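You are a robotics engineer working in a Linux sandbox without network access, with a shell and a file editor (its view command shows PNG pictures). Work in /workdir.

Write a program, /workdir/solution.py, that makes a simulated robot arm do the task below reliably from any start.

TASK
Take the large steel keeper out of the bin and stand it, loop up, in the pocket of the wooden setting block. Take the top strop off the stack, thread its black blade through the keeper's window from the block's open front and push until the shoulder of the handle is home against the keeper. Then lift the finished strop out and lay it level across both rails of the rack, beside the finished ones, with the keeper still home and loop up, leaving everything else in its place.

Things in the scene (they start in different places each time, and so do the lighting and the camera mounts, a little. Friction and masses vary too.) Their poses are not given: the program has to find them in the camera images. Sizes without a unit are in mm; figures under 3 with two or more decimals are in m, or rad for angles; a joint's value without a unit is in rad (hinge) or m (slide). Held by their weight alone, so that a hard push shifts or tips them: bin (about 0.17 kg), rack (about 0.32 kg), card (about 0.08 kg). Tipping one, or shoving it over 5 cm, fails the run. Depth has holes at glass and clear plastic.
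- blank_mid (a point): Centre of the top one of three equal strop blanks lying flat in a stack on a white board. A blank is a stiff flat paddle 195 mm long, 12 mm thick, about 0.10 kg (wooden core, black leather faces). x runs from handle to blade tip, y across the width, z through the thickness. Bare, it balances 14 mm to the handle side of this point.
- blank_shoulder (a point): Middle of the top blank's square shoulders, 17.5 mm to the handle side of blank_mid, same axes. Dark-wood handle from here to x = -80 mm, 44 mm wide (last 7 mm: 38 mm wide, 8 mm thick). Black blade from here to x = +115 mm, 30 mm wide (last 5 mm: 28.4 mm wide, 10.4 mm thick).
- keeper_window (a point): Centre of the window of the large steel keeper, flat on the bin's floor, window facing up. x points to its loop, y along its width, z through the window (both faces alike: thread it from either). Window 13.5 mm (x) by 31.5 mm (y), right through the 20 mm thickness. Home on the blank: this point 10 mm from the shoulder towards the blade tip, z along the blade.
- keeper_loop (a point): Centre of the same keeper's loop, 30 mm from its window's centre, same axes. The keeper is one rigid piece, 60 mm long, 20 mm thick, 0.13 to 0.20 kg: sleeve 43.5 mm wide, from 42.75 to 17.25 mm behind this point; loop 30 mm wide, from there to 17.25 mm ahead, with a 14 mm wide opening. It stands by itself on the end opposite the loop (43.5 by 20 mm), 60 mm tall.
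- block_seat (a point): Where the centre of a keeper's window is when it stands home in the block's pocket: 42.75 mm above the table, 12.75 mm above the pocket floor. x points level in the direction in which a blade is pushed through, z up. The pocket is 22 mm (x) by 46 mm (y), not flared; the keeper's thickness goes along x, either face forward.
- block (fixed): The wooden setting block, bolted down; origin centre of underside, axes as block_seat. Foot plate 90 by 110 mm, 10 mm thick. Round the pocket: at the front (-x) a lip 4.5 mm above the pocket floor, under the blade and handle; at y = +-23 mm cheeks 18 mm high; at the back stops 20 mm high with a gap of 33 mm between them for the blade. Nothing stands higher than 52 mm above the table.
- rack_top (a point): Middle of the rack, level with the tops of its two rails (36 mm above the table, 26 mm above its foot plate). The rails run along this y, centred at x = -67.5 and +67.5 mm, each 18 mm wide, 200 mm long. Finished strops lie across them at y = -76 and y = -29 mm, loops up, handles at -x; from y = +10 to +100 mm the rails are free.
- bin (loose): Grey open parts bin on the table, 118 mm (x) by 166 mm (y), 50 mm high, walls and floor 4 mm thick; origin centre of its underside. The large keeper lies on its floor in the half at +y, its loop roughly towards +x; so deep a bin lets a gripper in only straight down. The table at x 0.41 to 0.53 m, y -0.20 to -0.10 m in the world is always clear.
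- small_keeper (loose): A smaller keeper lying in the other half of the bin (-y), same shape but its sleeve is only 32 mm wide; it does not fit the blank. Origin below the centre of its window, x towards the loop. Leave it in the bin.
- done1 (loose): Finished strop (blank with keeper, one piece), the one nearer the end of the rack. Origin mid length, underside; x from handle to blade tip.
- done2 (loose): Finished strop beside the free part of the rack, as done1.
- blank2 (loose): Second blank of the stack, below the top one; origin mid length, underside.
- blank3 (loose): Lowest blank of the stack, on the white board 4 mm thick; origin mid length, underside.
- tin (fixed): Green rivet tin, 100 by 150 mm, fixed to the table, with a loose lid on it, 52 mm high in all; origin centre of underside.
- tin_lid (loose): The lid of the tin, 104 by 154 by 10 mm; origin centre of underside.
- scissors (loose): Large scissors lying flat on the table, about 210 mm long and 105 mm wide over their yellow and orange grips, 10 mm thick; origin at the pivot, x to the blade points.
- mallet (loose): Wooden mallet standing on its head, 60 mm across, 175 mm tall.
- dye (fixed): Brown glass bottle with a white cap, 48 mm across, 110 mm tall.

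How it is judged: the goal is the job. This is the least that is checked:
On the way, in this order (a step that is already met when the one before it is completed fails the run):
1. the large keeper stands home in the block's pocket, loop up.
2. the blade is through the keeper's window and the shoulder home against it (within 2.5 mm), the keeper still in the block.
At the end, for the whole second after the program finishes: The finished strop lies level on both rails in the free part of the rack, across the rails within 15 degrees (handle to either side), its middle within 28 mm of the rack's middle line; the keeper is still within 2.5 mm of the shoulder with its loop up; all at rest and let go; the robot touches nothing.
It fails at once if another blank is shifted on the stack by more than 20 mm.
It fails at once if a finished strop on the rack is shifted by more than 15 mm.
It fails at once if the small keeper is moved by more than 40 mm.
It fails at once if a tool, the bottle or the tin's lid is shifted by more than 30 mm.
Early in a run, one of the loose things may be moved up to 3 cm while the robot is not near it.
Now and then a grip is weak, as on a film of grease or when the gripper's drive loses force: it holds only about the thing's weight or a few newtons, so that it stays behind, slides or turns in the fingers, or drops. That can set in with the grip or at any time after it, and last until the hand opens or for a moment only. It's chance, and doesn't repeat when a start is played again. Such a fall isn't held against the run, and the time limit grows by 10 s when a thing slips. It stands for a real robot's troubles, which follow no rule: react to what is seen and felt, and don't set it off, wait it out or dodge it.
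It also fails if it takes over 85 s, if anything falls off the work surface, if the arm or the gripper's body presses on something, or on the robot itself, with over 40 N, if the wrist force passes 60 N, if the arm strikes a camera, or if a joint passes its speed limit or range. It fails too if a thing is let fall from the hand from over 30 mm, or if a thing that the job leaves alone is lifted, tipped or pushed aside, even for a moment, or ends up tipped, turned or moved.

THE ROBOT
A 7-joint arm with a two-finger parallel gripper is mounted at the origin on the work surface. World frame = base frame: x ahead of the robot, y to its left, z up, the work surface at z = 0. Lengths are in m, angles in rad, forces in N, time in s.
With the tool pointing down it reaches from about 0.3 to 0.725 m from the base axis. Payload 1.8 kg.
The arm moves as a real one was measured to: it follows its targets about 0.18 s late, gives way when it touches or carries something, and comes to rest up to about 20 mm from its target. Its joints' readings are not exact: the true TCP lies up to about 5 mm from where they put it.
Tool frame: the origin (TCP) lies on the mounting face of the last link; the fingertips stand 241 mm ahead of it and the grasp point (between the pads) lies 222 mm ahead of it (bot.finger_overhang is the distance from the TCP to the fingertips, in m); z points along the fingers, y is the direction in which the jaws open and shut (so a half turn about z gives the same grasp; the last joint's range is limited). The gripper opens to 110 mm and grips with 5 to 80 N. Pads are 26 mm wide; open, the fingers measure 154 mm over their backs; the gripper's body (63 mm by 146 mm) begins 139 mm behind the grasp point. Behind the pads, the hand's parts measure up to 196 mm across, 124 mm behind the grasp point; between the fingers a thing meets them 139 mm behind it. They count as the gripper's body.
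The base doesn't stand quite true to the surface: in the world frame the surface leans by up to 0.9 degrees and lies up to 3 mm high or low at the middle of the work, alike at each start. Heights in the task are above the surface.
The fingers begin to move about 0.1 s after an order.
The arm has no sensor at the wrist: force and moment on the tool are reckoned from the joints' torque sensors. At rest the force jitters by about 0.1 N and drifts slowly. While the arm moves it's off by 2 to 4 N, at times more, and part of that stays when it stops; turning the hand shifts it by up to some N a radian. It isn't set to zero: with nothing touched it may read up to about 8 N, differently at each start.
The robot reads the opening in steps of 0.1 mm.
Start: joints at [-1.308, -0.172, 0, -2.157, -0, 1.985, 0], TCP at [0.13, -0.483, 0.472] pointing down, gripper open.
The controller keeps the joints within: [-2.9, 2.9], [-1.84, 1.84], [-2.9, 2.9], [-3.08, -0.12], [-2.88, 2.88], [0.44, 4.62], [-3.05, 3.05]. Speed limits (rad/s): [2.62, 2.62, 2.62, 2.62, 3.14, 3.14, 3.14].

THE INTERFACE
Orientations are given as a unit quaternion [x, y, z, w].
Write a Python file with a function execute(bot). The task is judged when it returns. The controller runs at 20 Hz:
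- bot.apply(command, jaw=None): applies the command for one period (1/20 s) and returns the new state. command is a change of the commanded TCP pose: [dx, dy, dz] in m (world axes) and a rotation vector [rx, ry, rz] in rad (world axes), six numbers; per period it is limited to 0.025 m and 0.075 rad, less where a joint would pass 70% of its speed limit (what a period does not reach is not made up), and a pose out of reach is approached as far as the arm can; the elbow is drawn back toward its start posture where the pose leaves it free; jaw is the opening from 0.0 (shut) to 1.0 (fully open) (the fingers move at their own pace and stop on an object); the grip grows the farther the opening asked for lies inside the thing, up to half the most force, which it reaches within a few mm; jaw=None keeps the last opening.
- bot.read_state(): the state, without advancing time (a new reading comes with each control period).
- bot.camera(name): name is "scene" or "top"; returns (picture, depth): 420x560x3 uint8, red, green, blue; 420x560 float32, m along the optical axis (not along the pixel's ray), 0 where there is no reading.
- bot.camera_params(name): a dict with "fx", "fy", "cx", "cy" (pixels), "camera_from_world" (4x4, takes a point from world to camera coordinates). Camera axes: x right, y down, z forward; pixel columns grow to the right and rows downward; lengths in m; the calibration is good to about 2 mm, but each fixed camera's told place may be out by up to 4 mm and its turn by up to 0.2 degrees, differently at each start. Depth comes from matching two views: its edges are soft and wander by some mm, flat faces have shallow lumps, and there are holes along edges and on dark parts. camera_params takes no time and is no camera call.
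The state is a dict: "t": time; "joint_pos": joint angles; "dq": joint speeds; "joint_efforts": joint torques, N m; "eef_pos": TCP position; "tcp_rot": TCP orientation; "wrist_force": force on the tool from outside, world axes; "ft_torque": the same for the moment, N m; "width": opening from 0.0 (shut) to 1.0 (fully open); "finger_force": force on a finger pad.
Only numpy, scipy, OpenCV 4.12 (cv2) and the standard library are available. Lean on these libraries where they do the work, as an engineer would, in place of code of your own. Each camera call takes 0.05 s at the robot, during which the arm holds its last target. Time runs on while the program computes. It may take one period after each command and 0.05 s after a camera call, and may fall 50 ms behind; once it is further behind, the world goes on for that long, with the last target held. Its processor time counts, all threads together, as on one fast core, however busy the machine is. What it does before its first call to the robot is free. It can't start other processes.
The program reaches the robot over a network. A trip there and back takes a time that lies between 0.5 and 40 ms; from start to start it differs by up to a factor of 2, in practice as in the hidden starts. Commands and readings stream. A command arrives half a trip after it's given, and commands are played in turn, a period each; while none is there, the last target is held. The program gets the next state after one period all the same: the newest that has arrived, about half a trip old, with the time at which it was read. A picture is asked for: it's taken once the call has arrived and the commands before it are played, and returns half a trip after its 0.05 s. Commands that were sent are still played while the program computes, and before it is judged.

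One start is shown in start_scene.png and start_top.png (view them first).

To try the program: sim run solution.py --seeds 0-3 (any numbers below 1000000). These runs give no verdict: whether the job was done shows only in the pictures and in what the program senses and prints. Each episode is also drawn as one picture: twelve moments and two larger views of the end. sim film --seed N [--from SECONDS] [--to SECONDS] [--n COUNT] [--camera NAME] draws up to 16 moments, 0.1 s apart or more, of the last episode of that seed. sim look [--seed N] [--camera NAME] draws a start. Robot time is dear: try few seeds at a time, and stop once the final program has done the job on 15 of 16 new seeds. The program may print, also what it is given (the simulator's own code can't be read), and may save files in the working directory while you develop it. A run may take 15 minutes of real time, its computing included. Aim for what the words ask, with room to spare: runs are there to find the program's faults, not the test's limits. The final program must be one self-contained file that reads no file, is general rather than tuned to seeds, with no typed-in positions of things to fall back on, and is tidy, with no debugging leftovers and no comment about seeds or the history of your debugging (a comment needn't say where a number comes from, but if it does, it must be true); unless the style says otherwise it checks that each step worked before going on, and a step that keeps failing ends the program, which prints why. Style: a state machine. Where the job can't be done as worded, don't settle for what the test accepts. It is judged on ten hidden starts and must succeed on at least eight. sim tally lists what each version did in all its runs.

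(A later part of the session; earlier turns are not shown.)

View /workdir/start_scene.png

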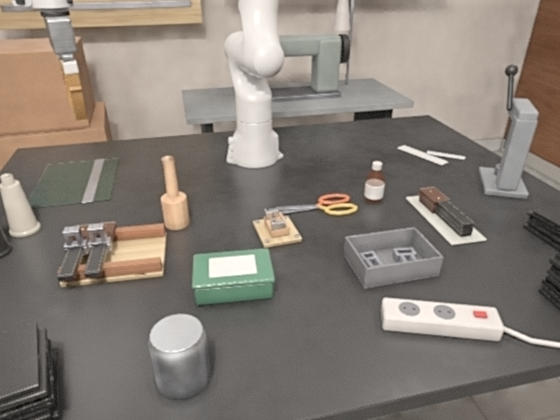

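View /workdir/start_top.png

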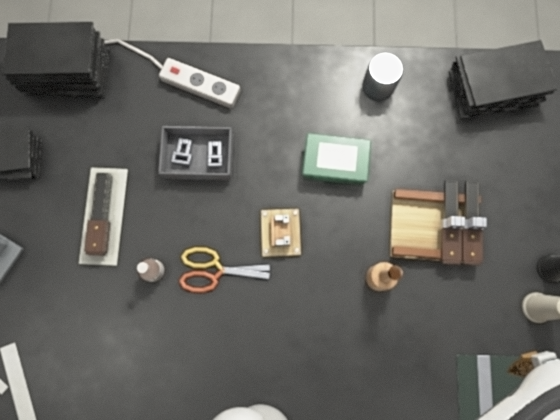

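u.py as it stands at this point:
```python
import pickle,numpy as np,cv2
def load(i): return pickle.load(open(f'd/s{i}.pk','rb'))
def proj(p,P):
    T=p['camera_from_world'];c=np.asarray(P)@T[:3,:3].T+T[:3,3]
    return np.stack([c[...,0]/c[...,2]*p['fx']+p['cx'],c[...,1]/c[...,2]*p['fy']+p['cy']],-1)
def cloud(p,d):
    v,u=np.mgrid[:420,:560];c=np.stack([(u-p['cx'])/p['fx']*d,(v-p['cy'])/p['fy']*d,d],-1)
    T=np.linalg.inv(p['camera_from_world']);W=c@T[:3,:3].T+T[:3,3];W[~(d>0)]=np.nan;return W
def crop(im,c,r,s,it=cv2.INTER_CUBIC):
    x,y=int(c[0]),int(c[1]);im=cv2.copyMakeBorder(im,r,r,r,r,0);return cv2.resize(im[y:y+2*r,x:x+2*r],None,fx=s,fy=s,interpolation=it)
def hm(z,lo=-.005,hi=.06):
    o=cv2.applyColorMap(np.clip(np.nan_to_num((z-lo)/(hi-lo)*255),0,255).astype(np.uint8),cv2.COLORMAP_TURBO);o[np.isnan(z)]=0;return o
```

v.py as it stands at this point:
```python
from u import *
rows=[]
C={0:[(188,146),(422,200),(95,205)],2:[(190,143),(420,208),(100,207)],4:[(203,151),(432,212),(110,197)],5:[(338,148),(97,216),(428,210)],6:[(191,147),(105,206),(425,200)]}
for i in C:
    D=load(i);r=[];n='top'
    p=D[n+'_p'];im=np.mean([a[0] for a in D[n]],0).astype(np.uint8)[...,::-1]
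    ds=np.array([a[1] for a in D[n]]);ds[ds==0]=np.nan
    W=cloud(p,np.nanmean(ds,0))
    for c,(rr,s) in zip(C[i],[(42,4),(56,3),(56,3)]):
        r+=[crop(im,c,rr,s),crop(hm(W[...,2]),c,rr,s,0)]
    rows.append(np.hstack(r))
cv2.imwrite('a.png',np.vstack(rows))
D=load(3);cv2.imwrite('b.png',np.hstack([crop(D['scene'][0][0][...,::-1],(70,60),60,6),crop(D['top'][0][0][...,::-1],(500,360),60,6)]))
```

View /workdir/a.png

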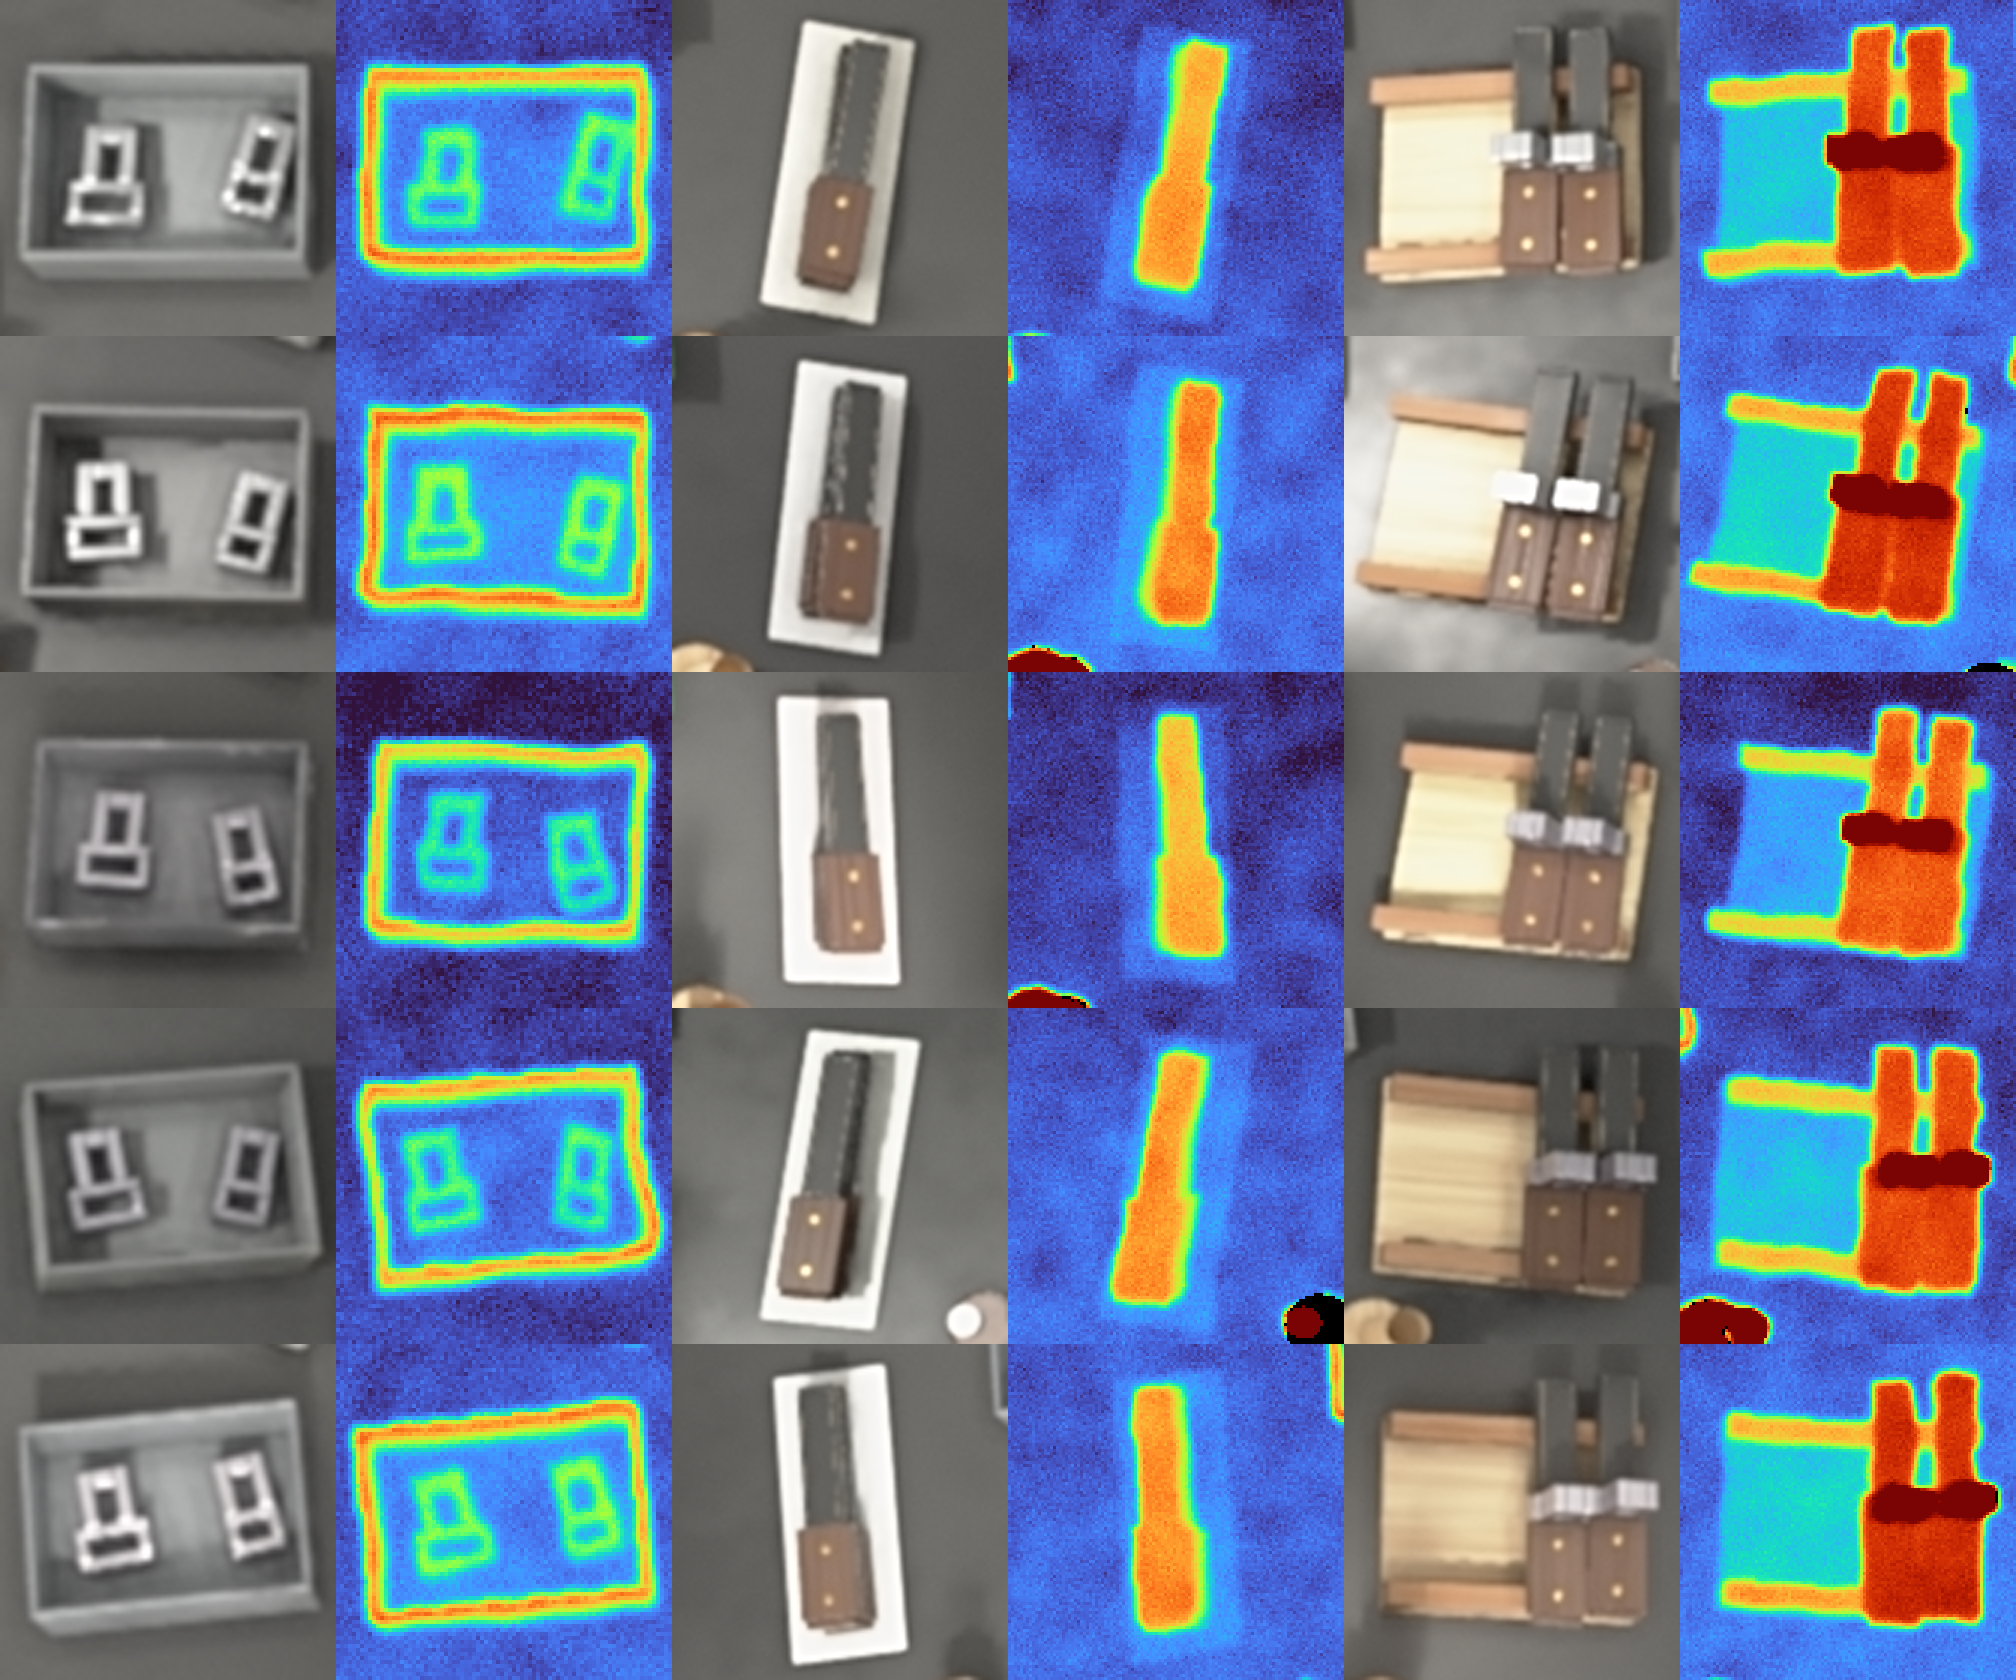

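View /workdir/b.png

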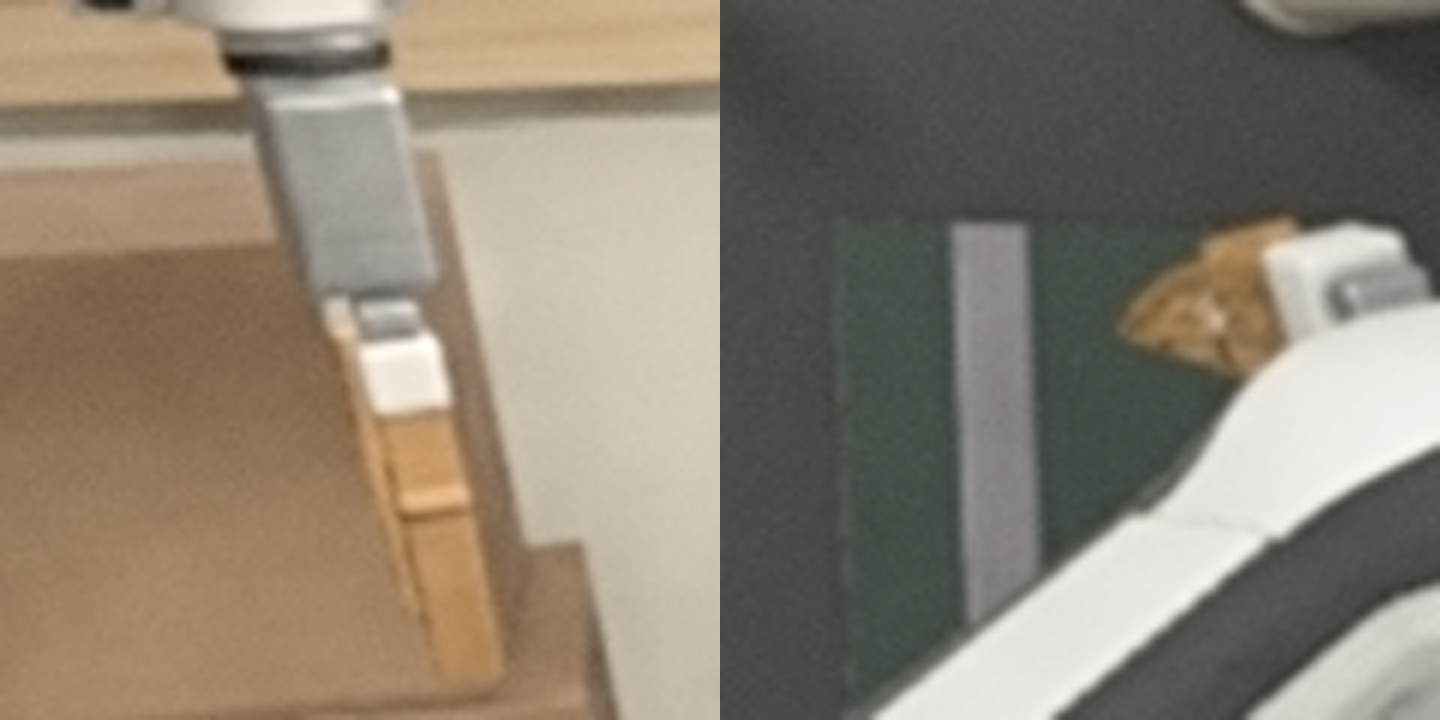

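```bash
cd /workdir; cat > ex1.py <<'E'
import numpy as np, pickle
from scipy.spatial.transform import Rotation as R
def ori(yaw,tilt=0): return R.from_euler('z',yaw,degrees=True)*R.from_euler('y',tilt,degrees=True)*R.from_euler('x',180,degrees=True)
def execute(bot):
    s=bot.read_state();C={'p':s['eef_pos'].copy(),'r':R.from_quat(s['tcp_rot'])};L=[];I=[]
    def step(p,r,jaw=None,tag=''):
        s=bot.apply(np.r_[p-C['p'],(r*C['r'].inv()).as_rotvec()],jaw);C['p']=p;C['r']=r;L.append(dict(s,cp=p,cr=r.as_quat(),tag=tag));return s
    def go(tip,r,T,jaw=None,hold=0,lin=False,tag=''):
        r0=C['r'];t0=C['p']+r0.apply([0,0,.241]);n=int(T*20);dv=(r*r0.inv()).as_rotvec()
        for i in range(1,n+1+int(hold*20)):
            a=min(1,i/n);a=a if lin else a*a*(3-2*a);ri=R.from_rotvec(dv*a)*r0
            step(t0+(np.array(tip)-t0)*a-ri.apply([0,0,.241]),ri,jaw,tag)
    def snap(): I.append(dict(top=bot.camera('top'),scene=bot.camera('scene'),s=bot.read_state()))
    snap()
    go([.47,-.15,.24],ori(0),2.5,.45,1,tag='a');snap()
    go([.62,-.17,.08],ori(0),1.5,None,1,tag='b');snap()
    go([.62,.17,.08],ori(0),2,None,1,tag='c');snap()
    go([.47,-.15,.08],ori(0),2,0,1,tag='d');snap()
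    for ax in range(3):
        for d in (.02,0):
            p=np.array([.47,-.15,.08]);p[ax]+=d;go(p,ori(0),2,None,.5,True,tag='ramp%d'%ax)
    go([.47,-.15,.02],ori(0),1,tag='e');go([.47,-.15,-.02],ori(0),2,None,.5,True,tag='touch');snap();go([.47,-.15,.02],ori(0),2,None,0,True,tag='untouch')
    go([.47,-.15,.08],ori(90),2,.45,.5,tag='f');snap()
    go([.47,-.12,.06],ori(90,45),2,None,1,tag='g');snap()
    go([.47,-.1,.12],ori(90,0),1.5,.27,tag='h')
    go([.47,0,.10],ori(90,-45),2,None,1,tag='i');snap()
    for ax in range(3):
        for d in (.02,0):
            p=np.array([.47,0,.1]);p[ax]+=d;go(p,ori(90,-45),1.5,None,.3,True,tag='rampb%d'%ax)
    go([.47,0,.14],ori(0,0),2,.4,tag='j')
    go([.47,.17,.08],ori(-90,0),2,None,1,tag='k');snap()
    go([.5,.36,.12],ori(0,0),2,1,1,tag='l');snap()
    pickle.dump(dict(L=L,I=I,top_p=bot.camera_params('top'),scene_p=bot.camera_params('scene')),open('/workdir/d/ex1.pk','wb'))
E
sim run ex1.py --seeds 0
cat >> u.py <<'E'
from scipy.spatial.transform import Rotation as R
np.set_printoptions(precision=2,suppress=True,linewidth=200)
def plot(fn,t,series,w=1800,h=220):
    out=[]
    cols=[(0,0,220),(0,150,0),(220,0,0),(0,160,200),(200,0,200),(150,150,0),(0,0,0)]
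    for name,Y in series:
        Y=np.array(Y,float).reshape(len(t),-1);im=np.full((h,w,3),255,np.uint8);lo,hi=np.nanmin(Y),np.nanmax(Y)+1e-9
        X=50+(t-t[0])/(t[-1]-t[0])*(w-60);f=lambda y:h-10-(y-lo)/(hi-lo)*(h-25)
        st=10**np.floor(np.log10((hi-lo)/2.5));st*=5 if (hi-lo)/st>15 else 2 if (hi-lo)/st>8 else 1
        for y in np.arange(np.ceil(lo/st)*st,hi,st): cv2.line(im,(50,int(f(y))),(w,int(f(y))),(215,)*3);cv2.putText(im,'%g'%round(y,4),(2,int(f(y))+4),0,.4,(0,0,0))
        for x in np.arange(np.ceil(t[0]),t[-1],1 if t[-1]-t[0]<45 else 2):
            xx=int(np.interp(x,t,X));cv2.line(im,(xx,0),(xx,h),(215,)*3);cv2.putText(im,'%d'%x,(xx,h-1),0,.35,(0,0,0))
        for k in range(Y.shape[1]): cv2.polylines(im,[(np.c_[X,f(Y[:,k])]*16).astype(np.int32)],False,cols[k%7],1,cv2.LINE_AA,4)
        cv2.putText(im,name,(60,12),0,.5,(0,0,0));out.append(im)
    cv2.imwrite(fn,np.vstack(out))
E
cat > v.py <<'E'
from u import *
D=pickle.load(open('d/ex1.pk','rb'));L=D['L'];g=lambda k:np.array([l[k] for l in L])
t=g('t');r=R.from_quat(g('tcp_rot'));cr=R.from_quat(g('cr'));tip=g('eef_pos')+r.apply([0,0,.241]);ct=g('cp')+cr.apply([0,0,.241])
plot('a.png',t,[('tip',tip),('flange err mm',(g('eef_pos')-g('cp')).clip(-.02,.02)*1e3),('tip err',(tip-ct).clip(-.025,.025)*1e3),('rot err deg',np.degrees((r*cr.inv()).as_rotvec()).clip(-4,4)),('F',g('wrist_force')),('M',g('ft_torque')),('dq',g('dq').clip(-.06,.06)),('w',g('width'))])
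ims=[np.vstack([i['top'][0],i['scene'][0]])[:,60:480,::-1] for i in D['I'][1:]]
cv2.imwrite('b.png',np.vstack([np.hstack(ims[:5]),np.hstack(ims[5:10])]))
E
python3 v.py
```

View /workdir/a.png

View /workdir/b.png

```text
seed 0: ran (64.16 s, 0.09 s of it while the program computed)
  peaks (forces smoothed over 0.04 s; joint_speed as a share of its limit): {'wrist_N': 18.91, 'joint_speed': 0.64}
seed 0 drawn, picture: /workdir/pics/film_9_0.png
1 run
```

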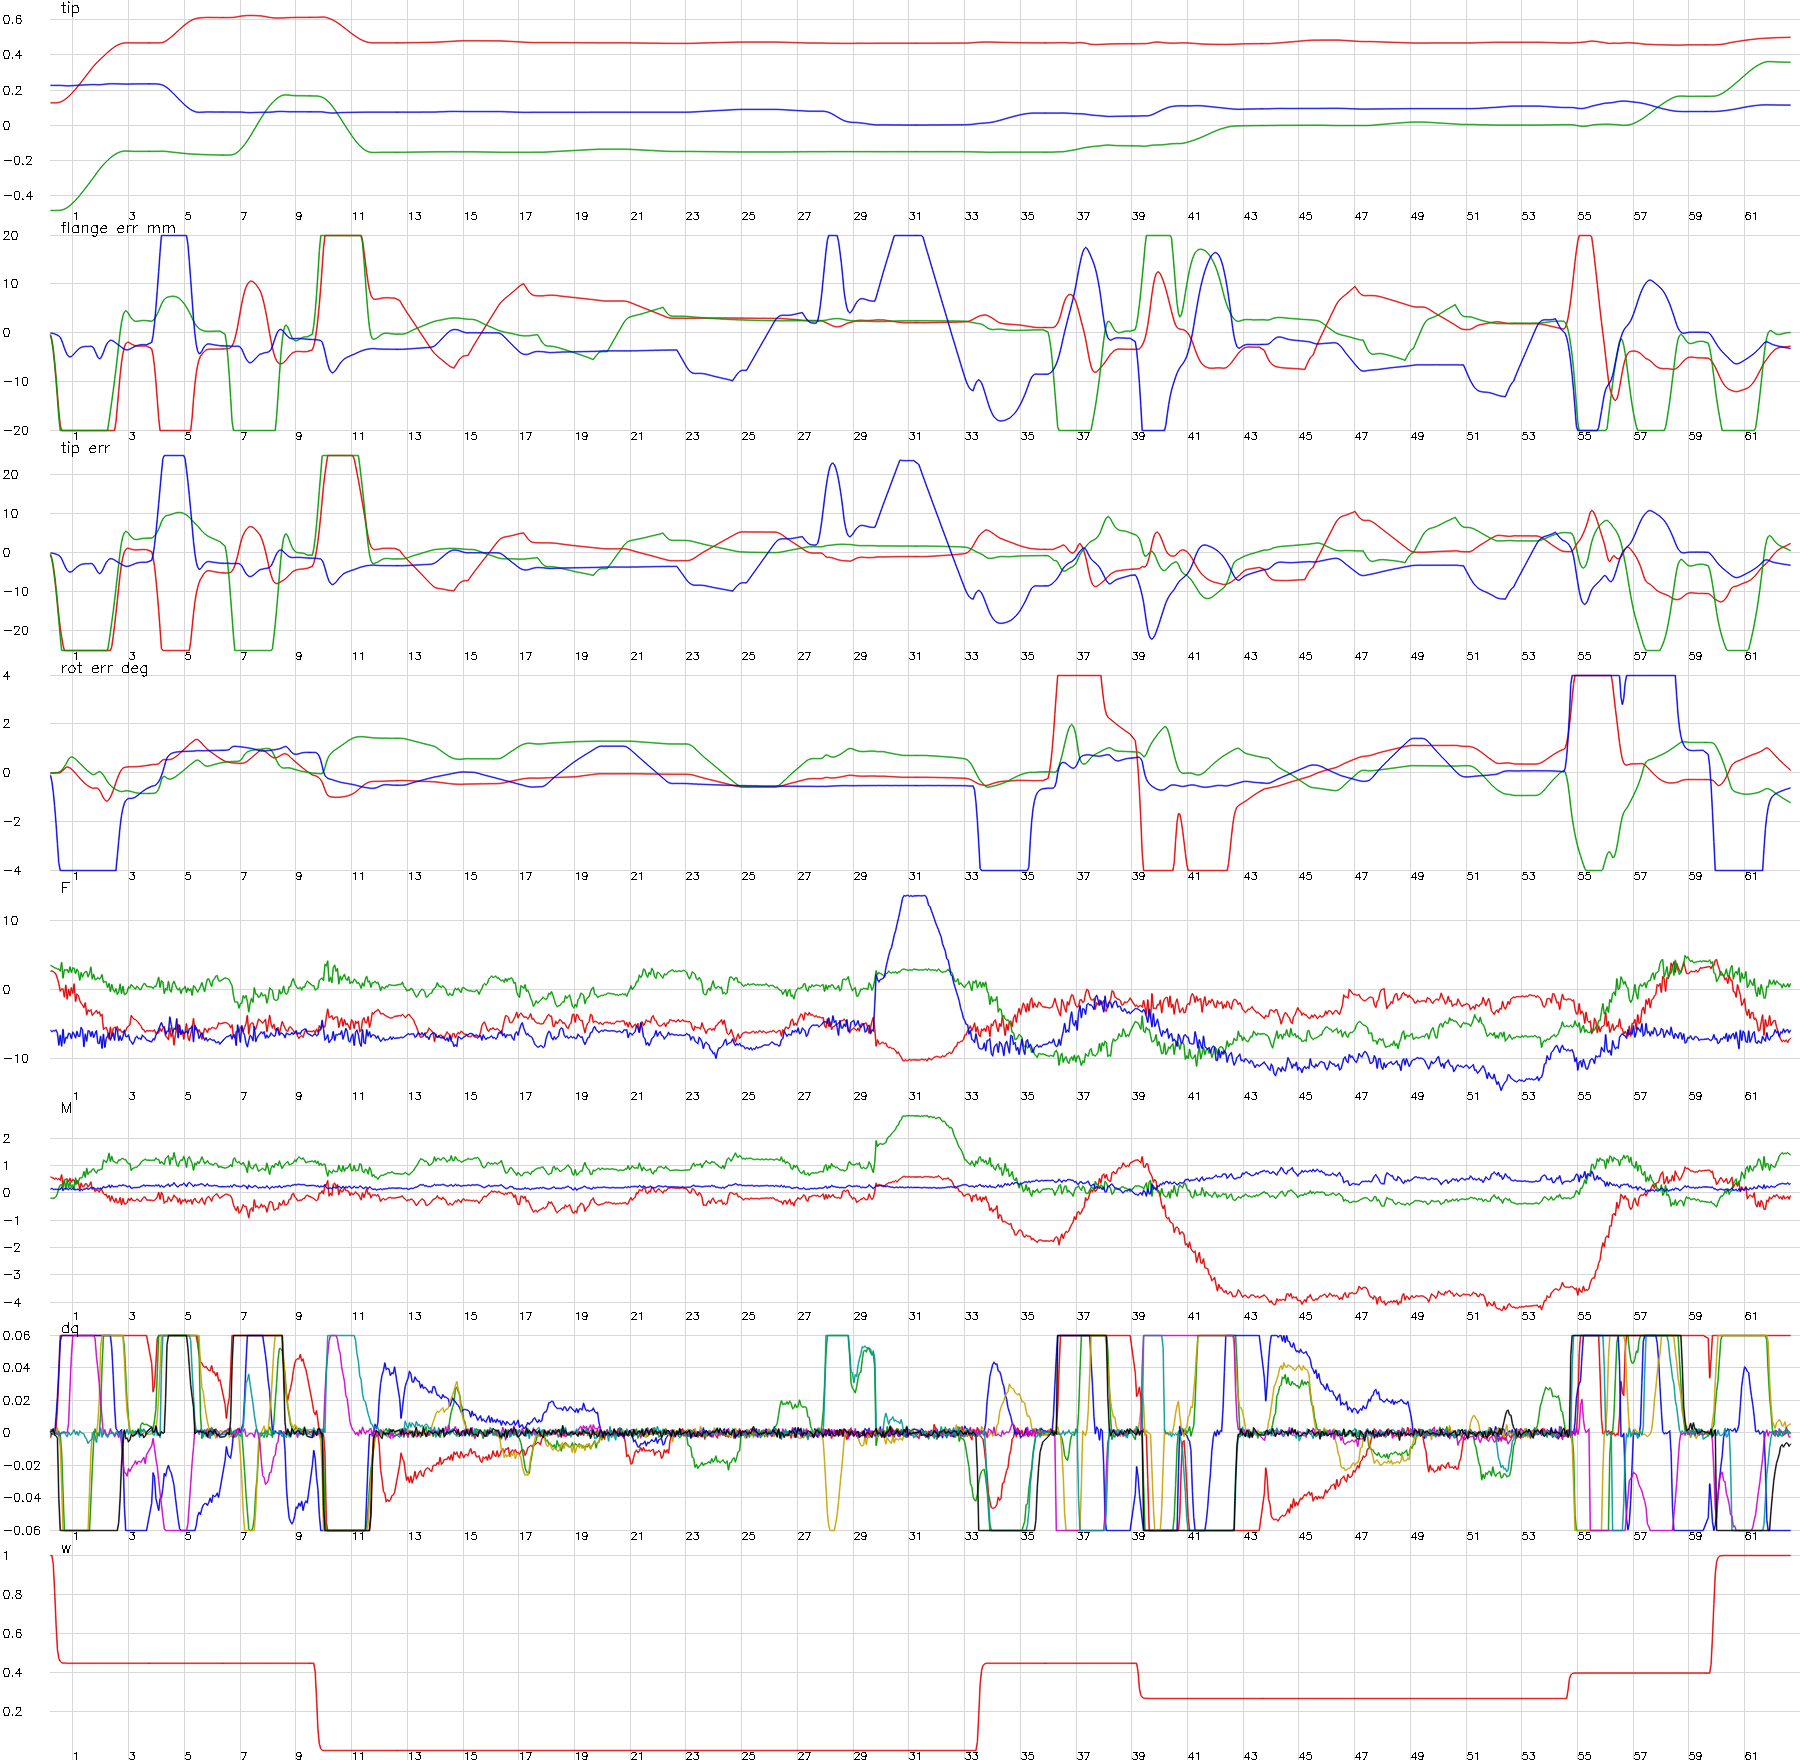

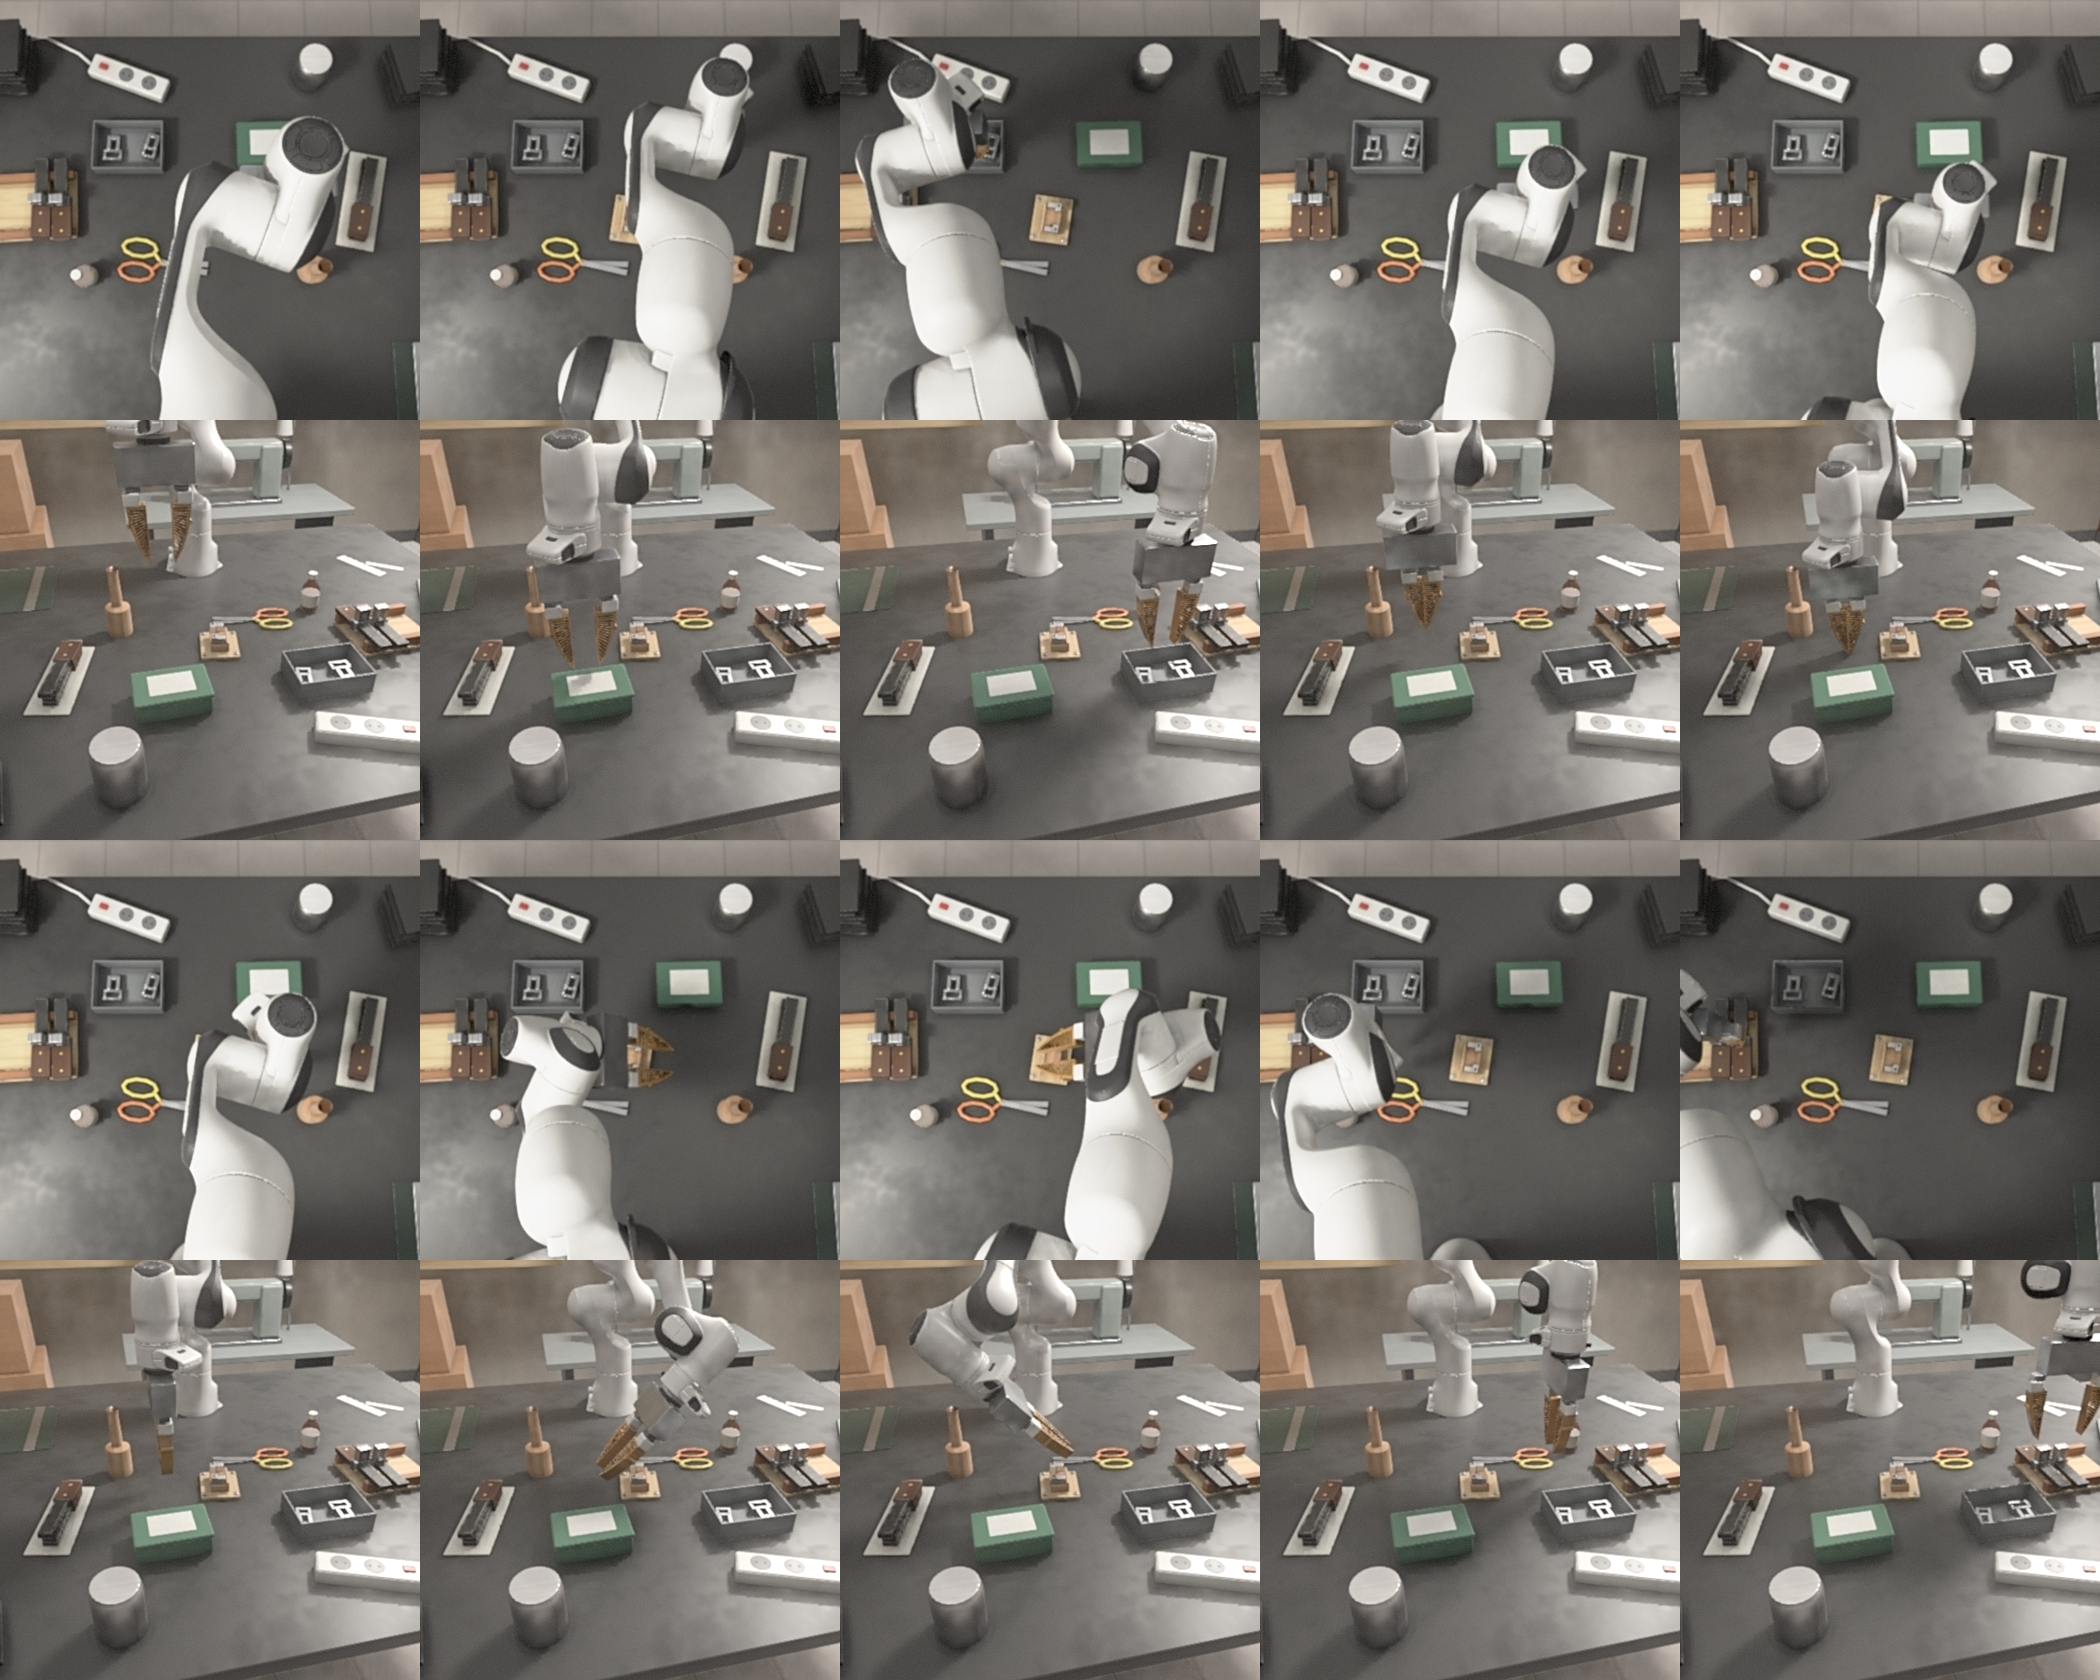

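```bash
cd /workdir; which gcc cc g++ clang; cat > kin.py <<'E'
from u import *
DH=[(0,.333,0),(0,0,-1),(0,.316,1),(.0825,0,1),(-.0825,.384,-1),(0,0,1),(.088,.107,1)]
def frames(q):
    T=np.eye(4);o=[]
    for (a,d,al),t in zip(DH,q):
        ca,sa=(1,0) if al==0 else (0,al);c,s=np.cos(t),np.sin(t)
        T=T@np.array([[c,-s,0,a],[s*ca,c*ca,-sa,-d*sa],[s*sa,c*sa,ca,d*ca],[0,0,0,1]]);o.append(T)
    return np.array(o)
def fk(q):
    o=frames(q);z=o[:,:3,2];return o[-1],np.r_[np.cross(z,o[-1,:3,3]-o[:,:3,3]).T,z.T]
Q0=np.array([-1.308,-.172,0,-2.157,0,1.985,0])
def ik(q,p,r,g,n=3):
    for i in range(n):
        T,J=fk(q);Ji=np.linalg.pinv(J)
        q=q+Ji@np.r_[p-T[:3,3],R.from_matrix(r@T[:3,:3].T).as_rotvec()]+(g*(np.eye(7)-Ji@J)@(Q0-q) if i==0 else 0)
    return q
E
cat > v.py <<'E'
from kin import *
D=pickle.load(open('d/ex1.pk','rb'));L=D['L'];g=lambda k:np.array([l[k] for l in L])
q=g('joint_pos');t=g('t');cp=g('cp');cr=R.from_quat(g('cr')).as_matrix()
T,J=fk(q[300]);print(T[:3,3]*1e3,L[300]['eef_pos']*1e3,(R.from_matrix(T[:3,:3]).inv()*R.from_quat(L[300]['tcp_rot'])).as_rotvec(degrees=True),fk(Q0)[0][:3,3]*1e3,t[:12]*1e3)
T0=fk(Q0)[0];s0=D['I'][0]['s']
cp=cp+T0[:3,3]-s0['eef_pos'];cr=cr@(R.from_quat(s0['tcp_rot']).as_matrix().T@T0[:3,:3])
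best=None
for gn in(.01,.02,.03,.04,.05,.07,.1,.2):
    qd=[Q0]
    for p,r in zip(cp,cr): qd.append(ik(qd[-1],p,r,gn))
    qd=np.array(qd[1:]);e=(qd[:-4]-q[4:]).std(0);print(gn,e*1e3)
    if best is None or e.sum()<best[0]:best=e.sum(),qd
qd=best[1];np.save('d/qd.npy',qd)
plot('a.png',t,[(f'j{j+1} err, dq',np.c_[(qd-q)[:,j].clip(-.06,.06),g('dq')[:,j].clip(-.06,.06)]) for j in range(7)]+[('q',q)])
E
python3 v.py
```

View /workdir/a.png

```text
[ 485.1  -148.08  321.03] [ 485.1  -148.08  321.03] [0. 0. 0.] [ 129.87 -482.77  472.44] [175. 225. 275. 325. 375. 425. 475. 525. 575. 625. 675. 725.]
0.01 [305.79 180.68 279.06  30.29 216.52  62.08 150.97]
0.02 [300.4  165.55 276.08  28.92 195.34  55.84 136.63]
0.03 [139.86  42.9  140.62  25.76  98.07  43.46  70.05]
0.04 [134.15  40.03 135.35  25.61  93.93  43.39  67.81]
0.05 [136.12  38.97 137.61  25.54  92.08  43.44  66.88]
0.07 [141.63  38.22 143.44  25.46  90.38  43.55  66.09]
0.1 [147.55  37.94 149.57  25.4   89.41  43.66  65.69]
0.2 [155.73  37.95 157.95  25.32  88.71  43.84  65.53]
which: no gcc in (/usr/local/sbin:/usr/local/bin:/usr/sbin:/usr/bin:/sbin:/bin)
which: no cc in (/usr/local/sbin:/usr/local/bin:/usr/sbin:/usr/bin:/sbin:/bin)
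which: no g++ in (/usr/local/sbin:/usr/local/bin:/usr/sbin:/usr/bin:/sbin:/bin)
which: no clang in (/usr/local/sbin:/usr/local/bin:/usr/sbin:/usr/bin:/sbin:/bin)
```

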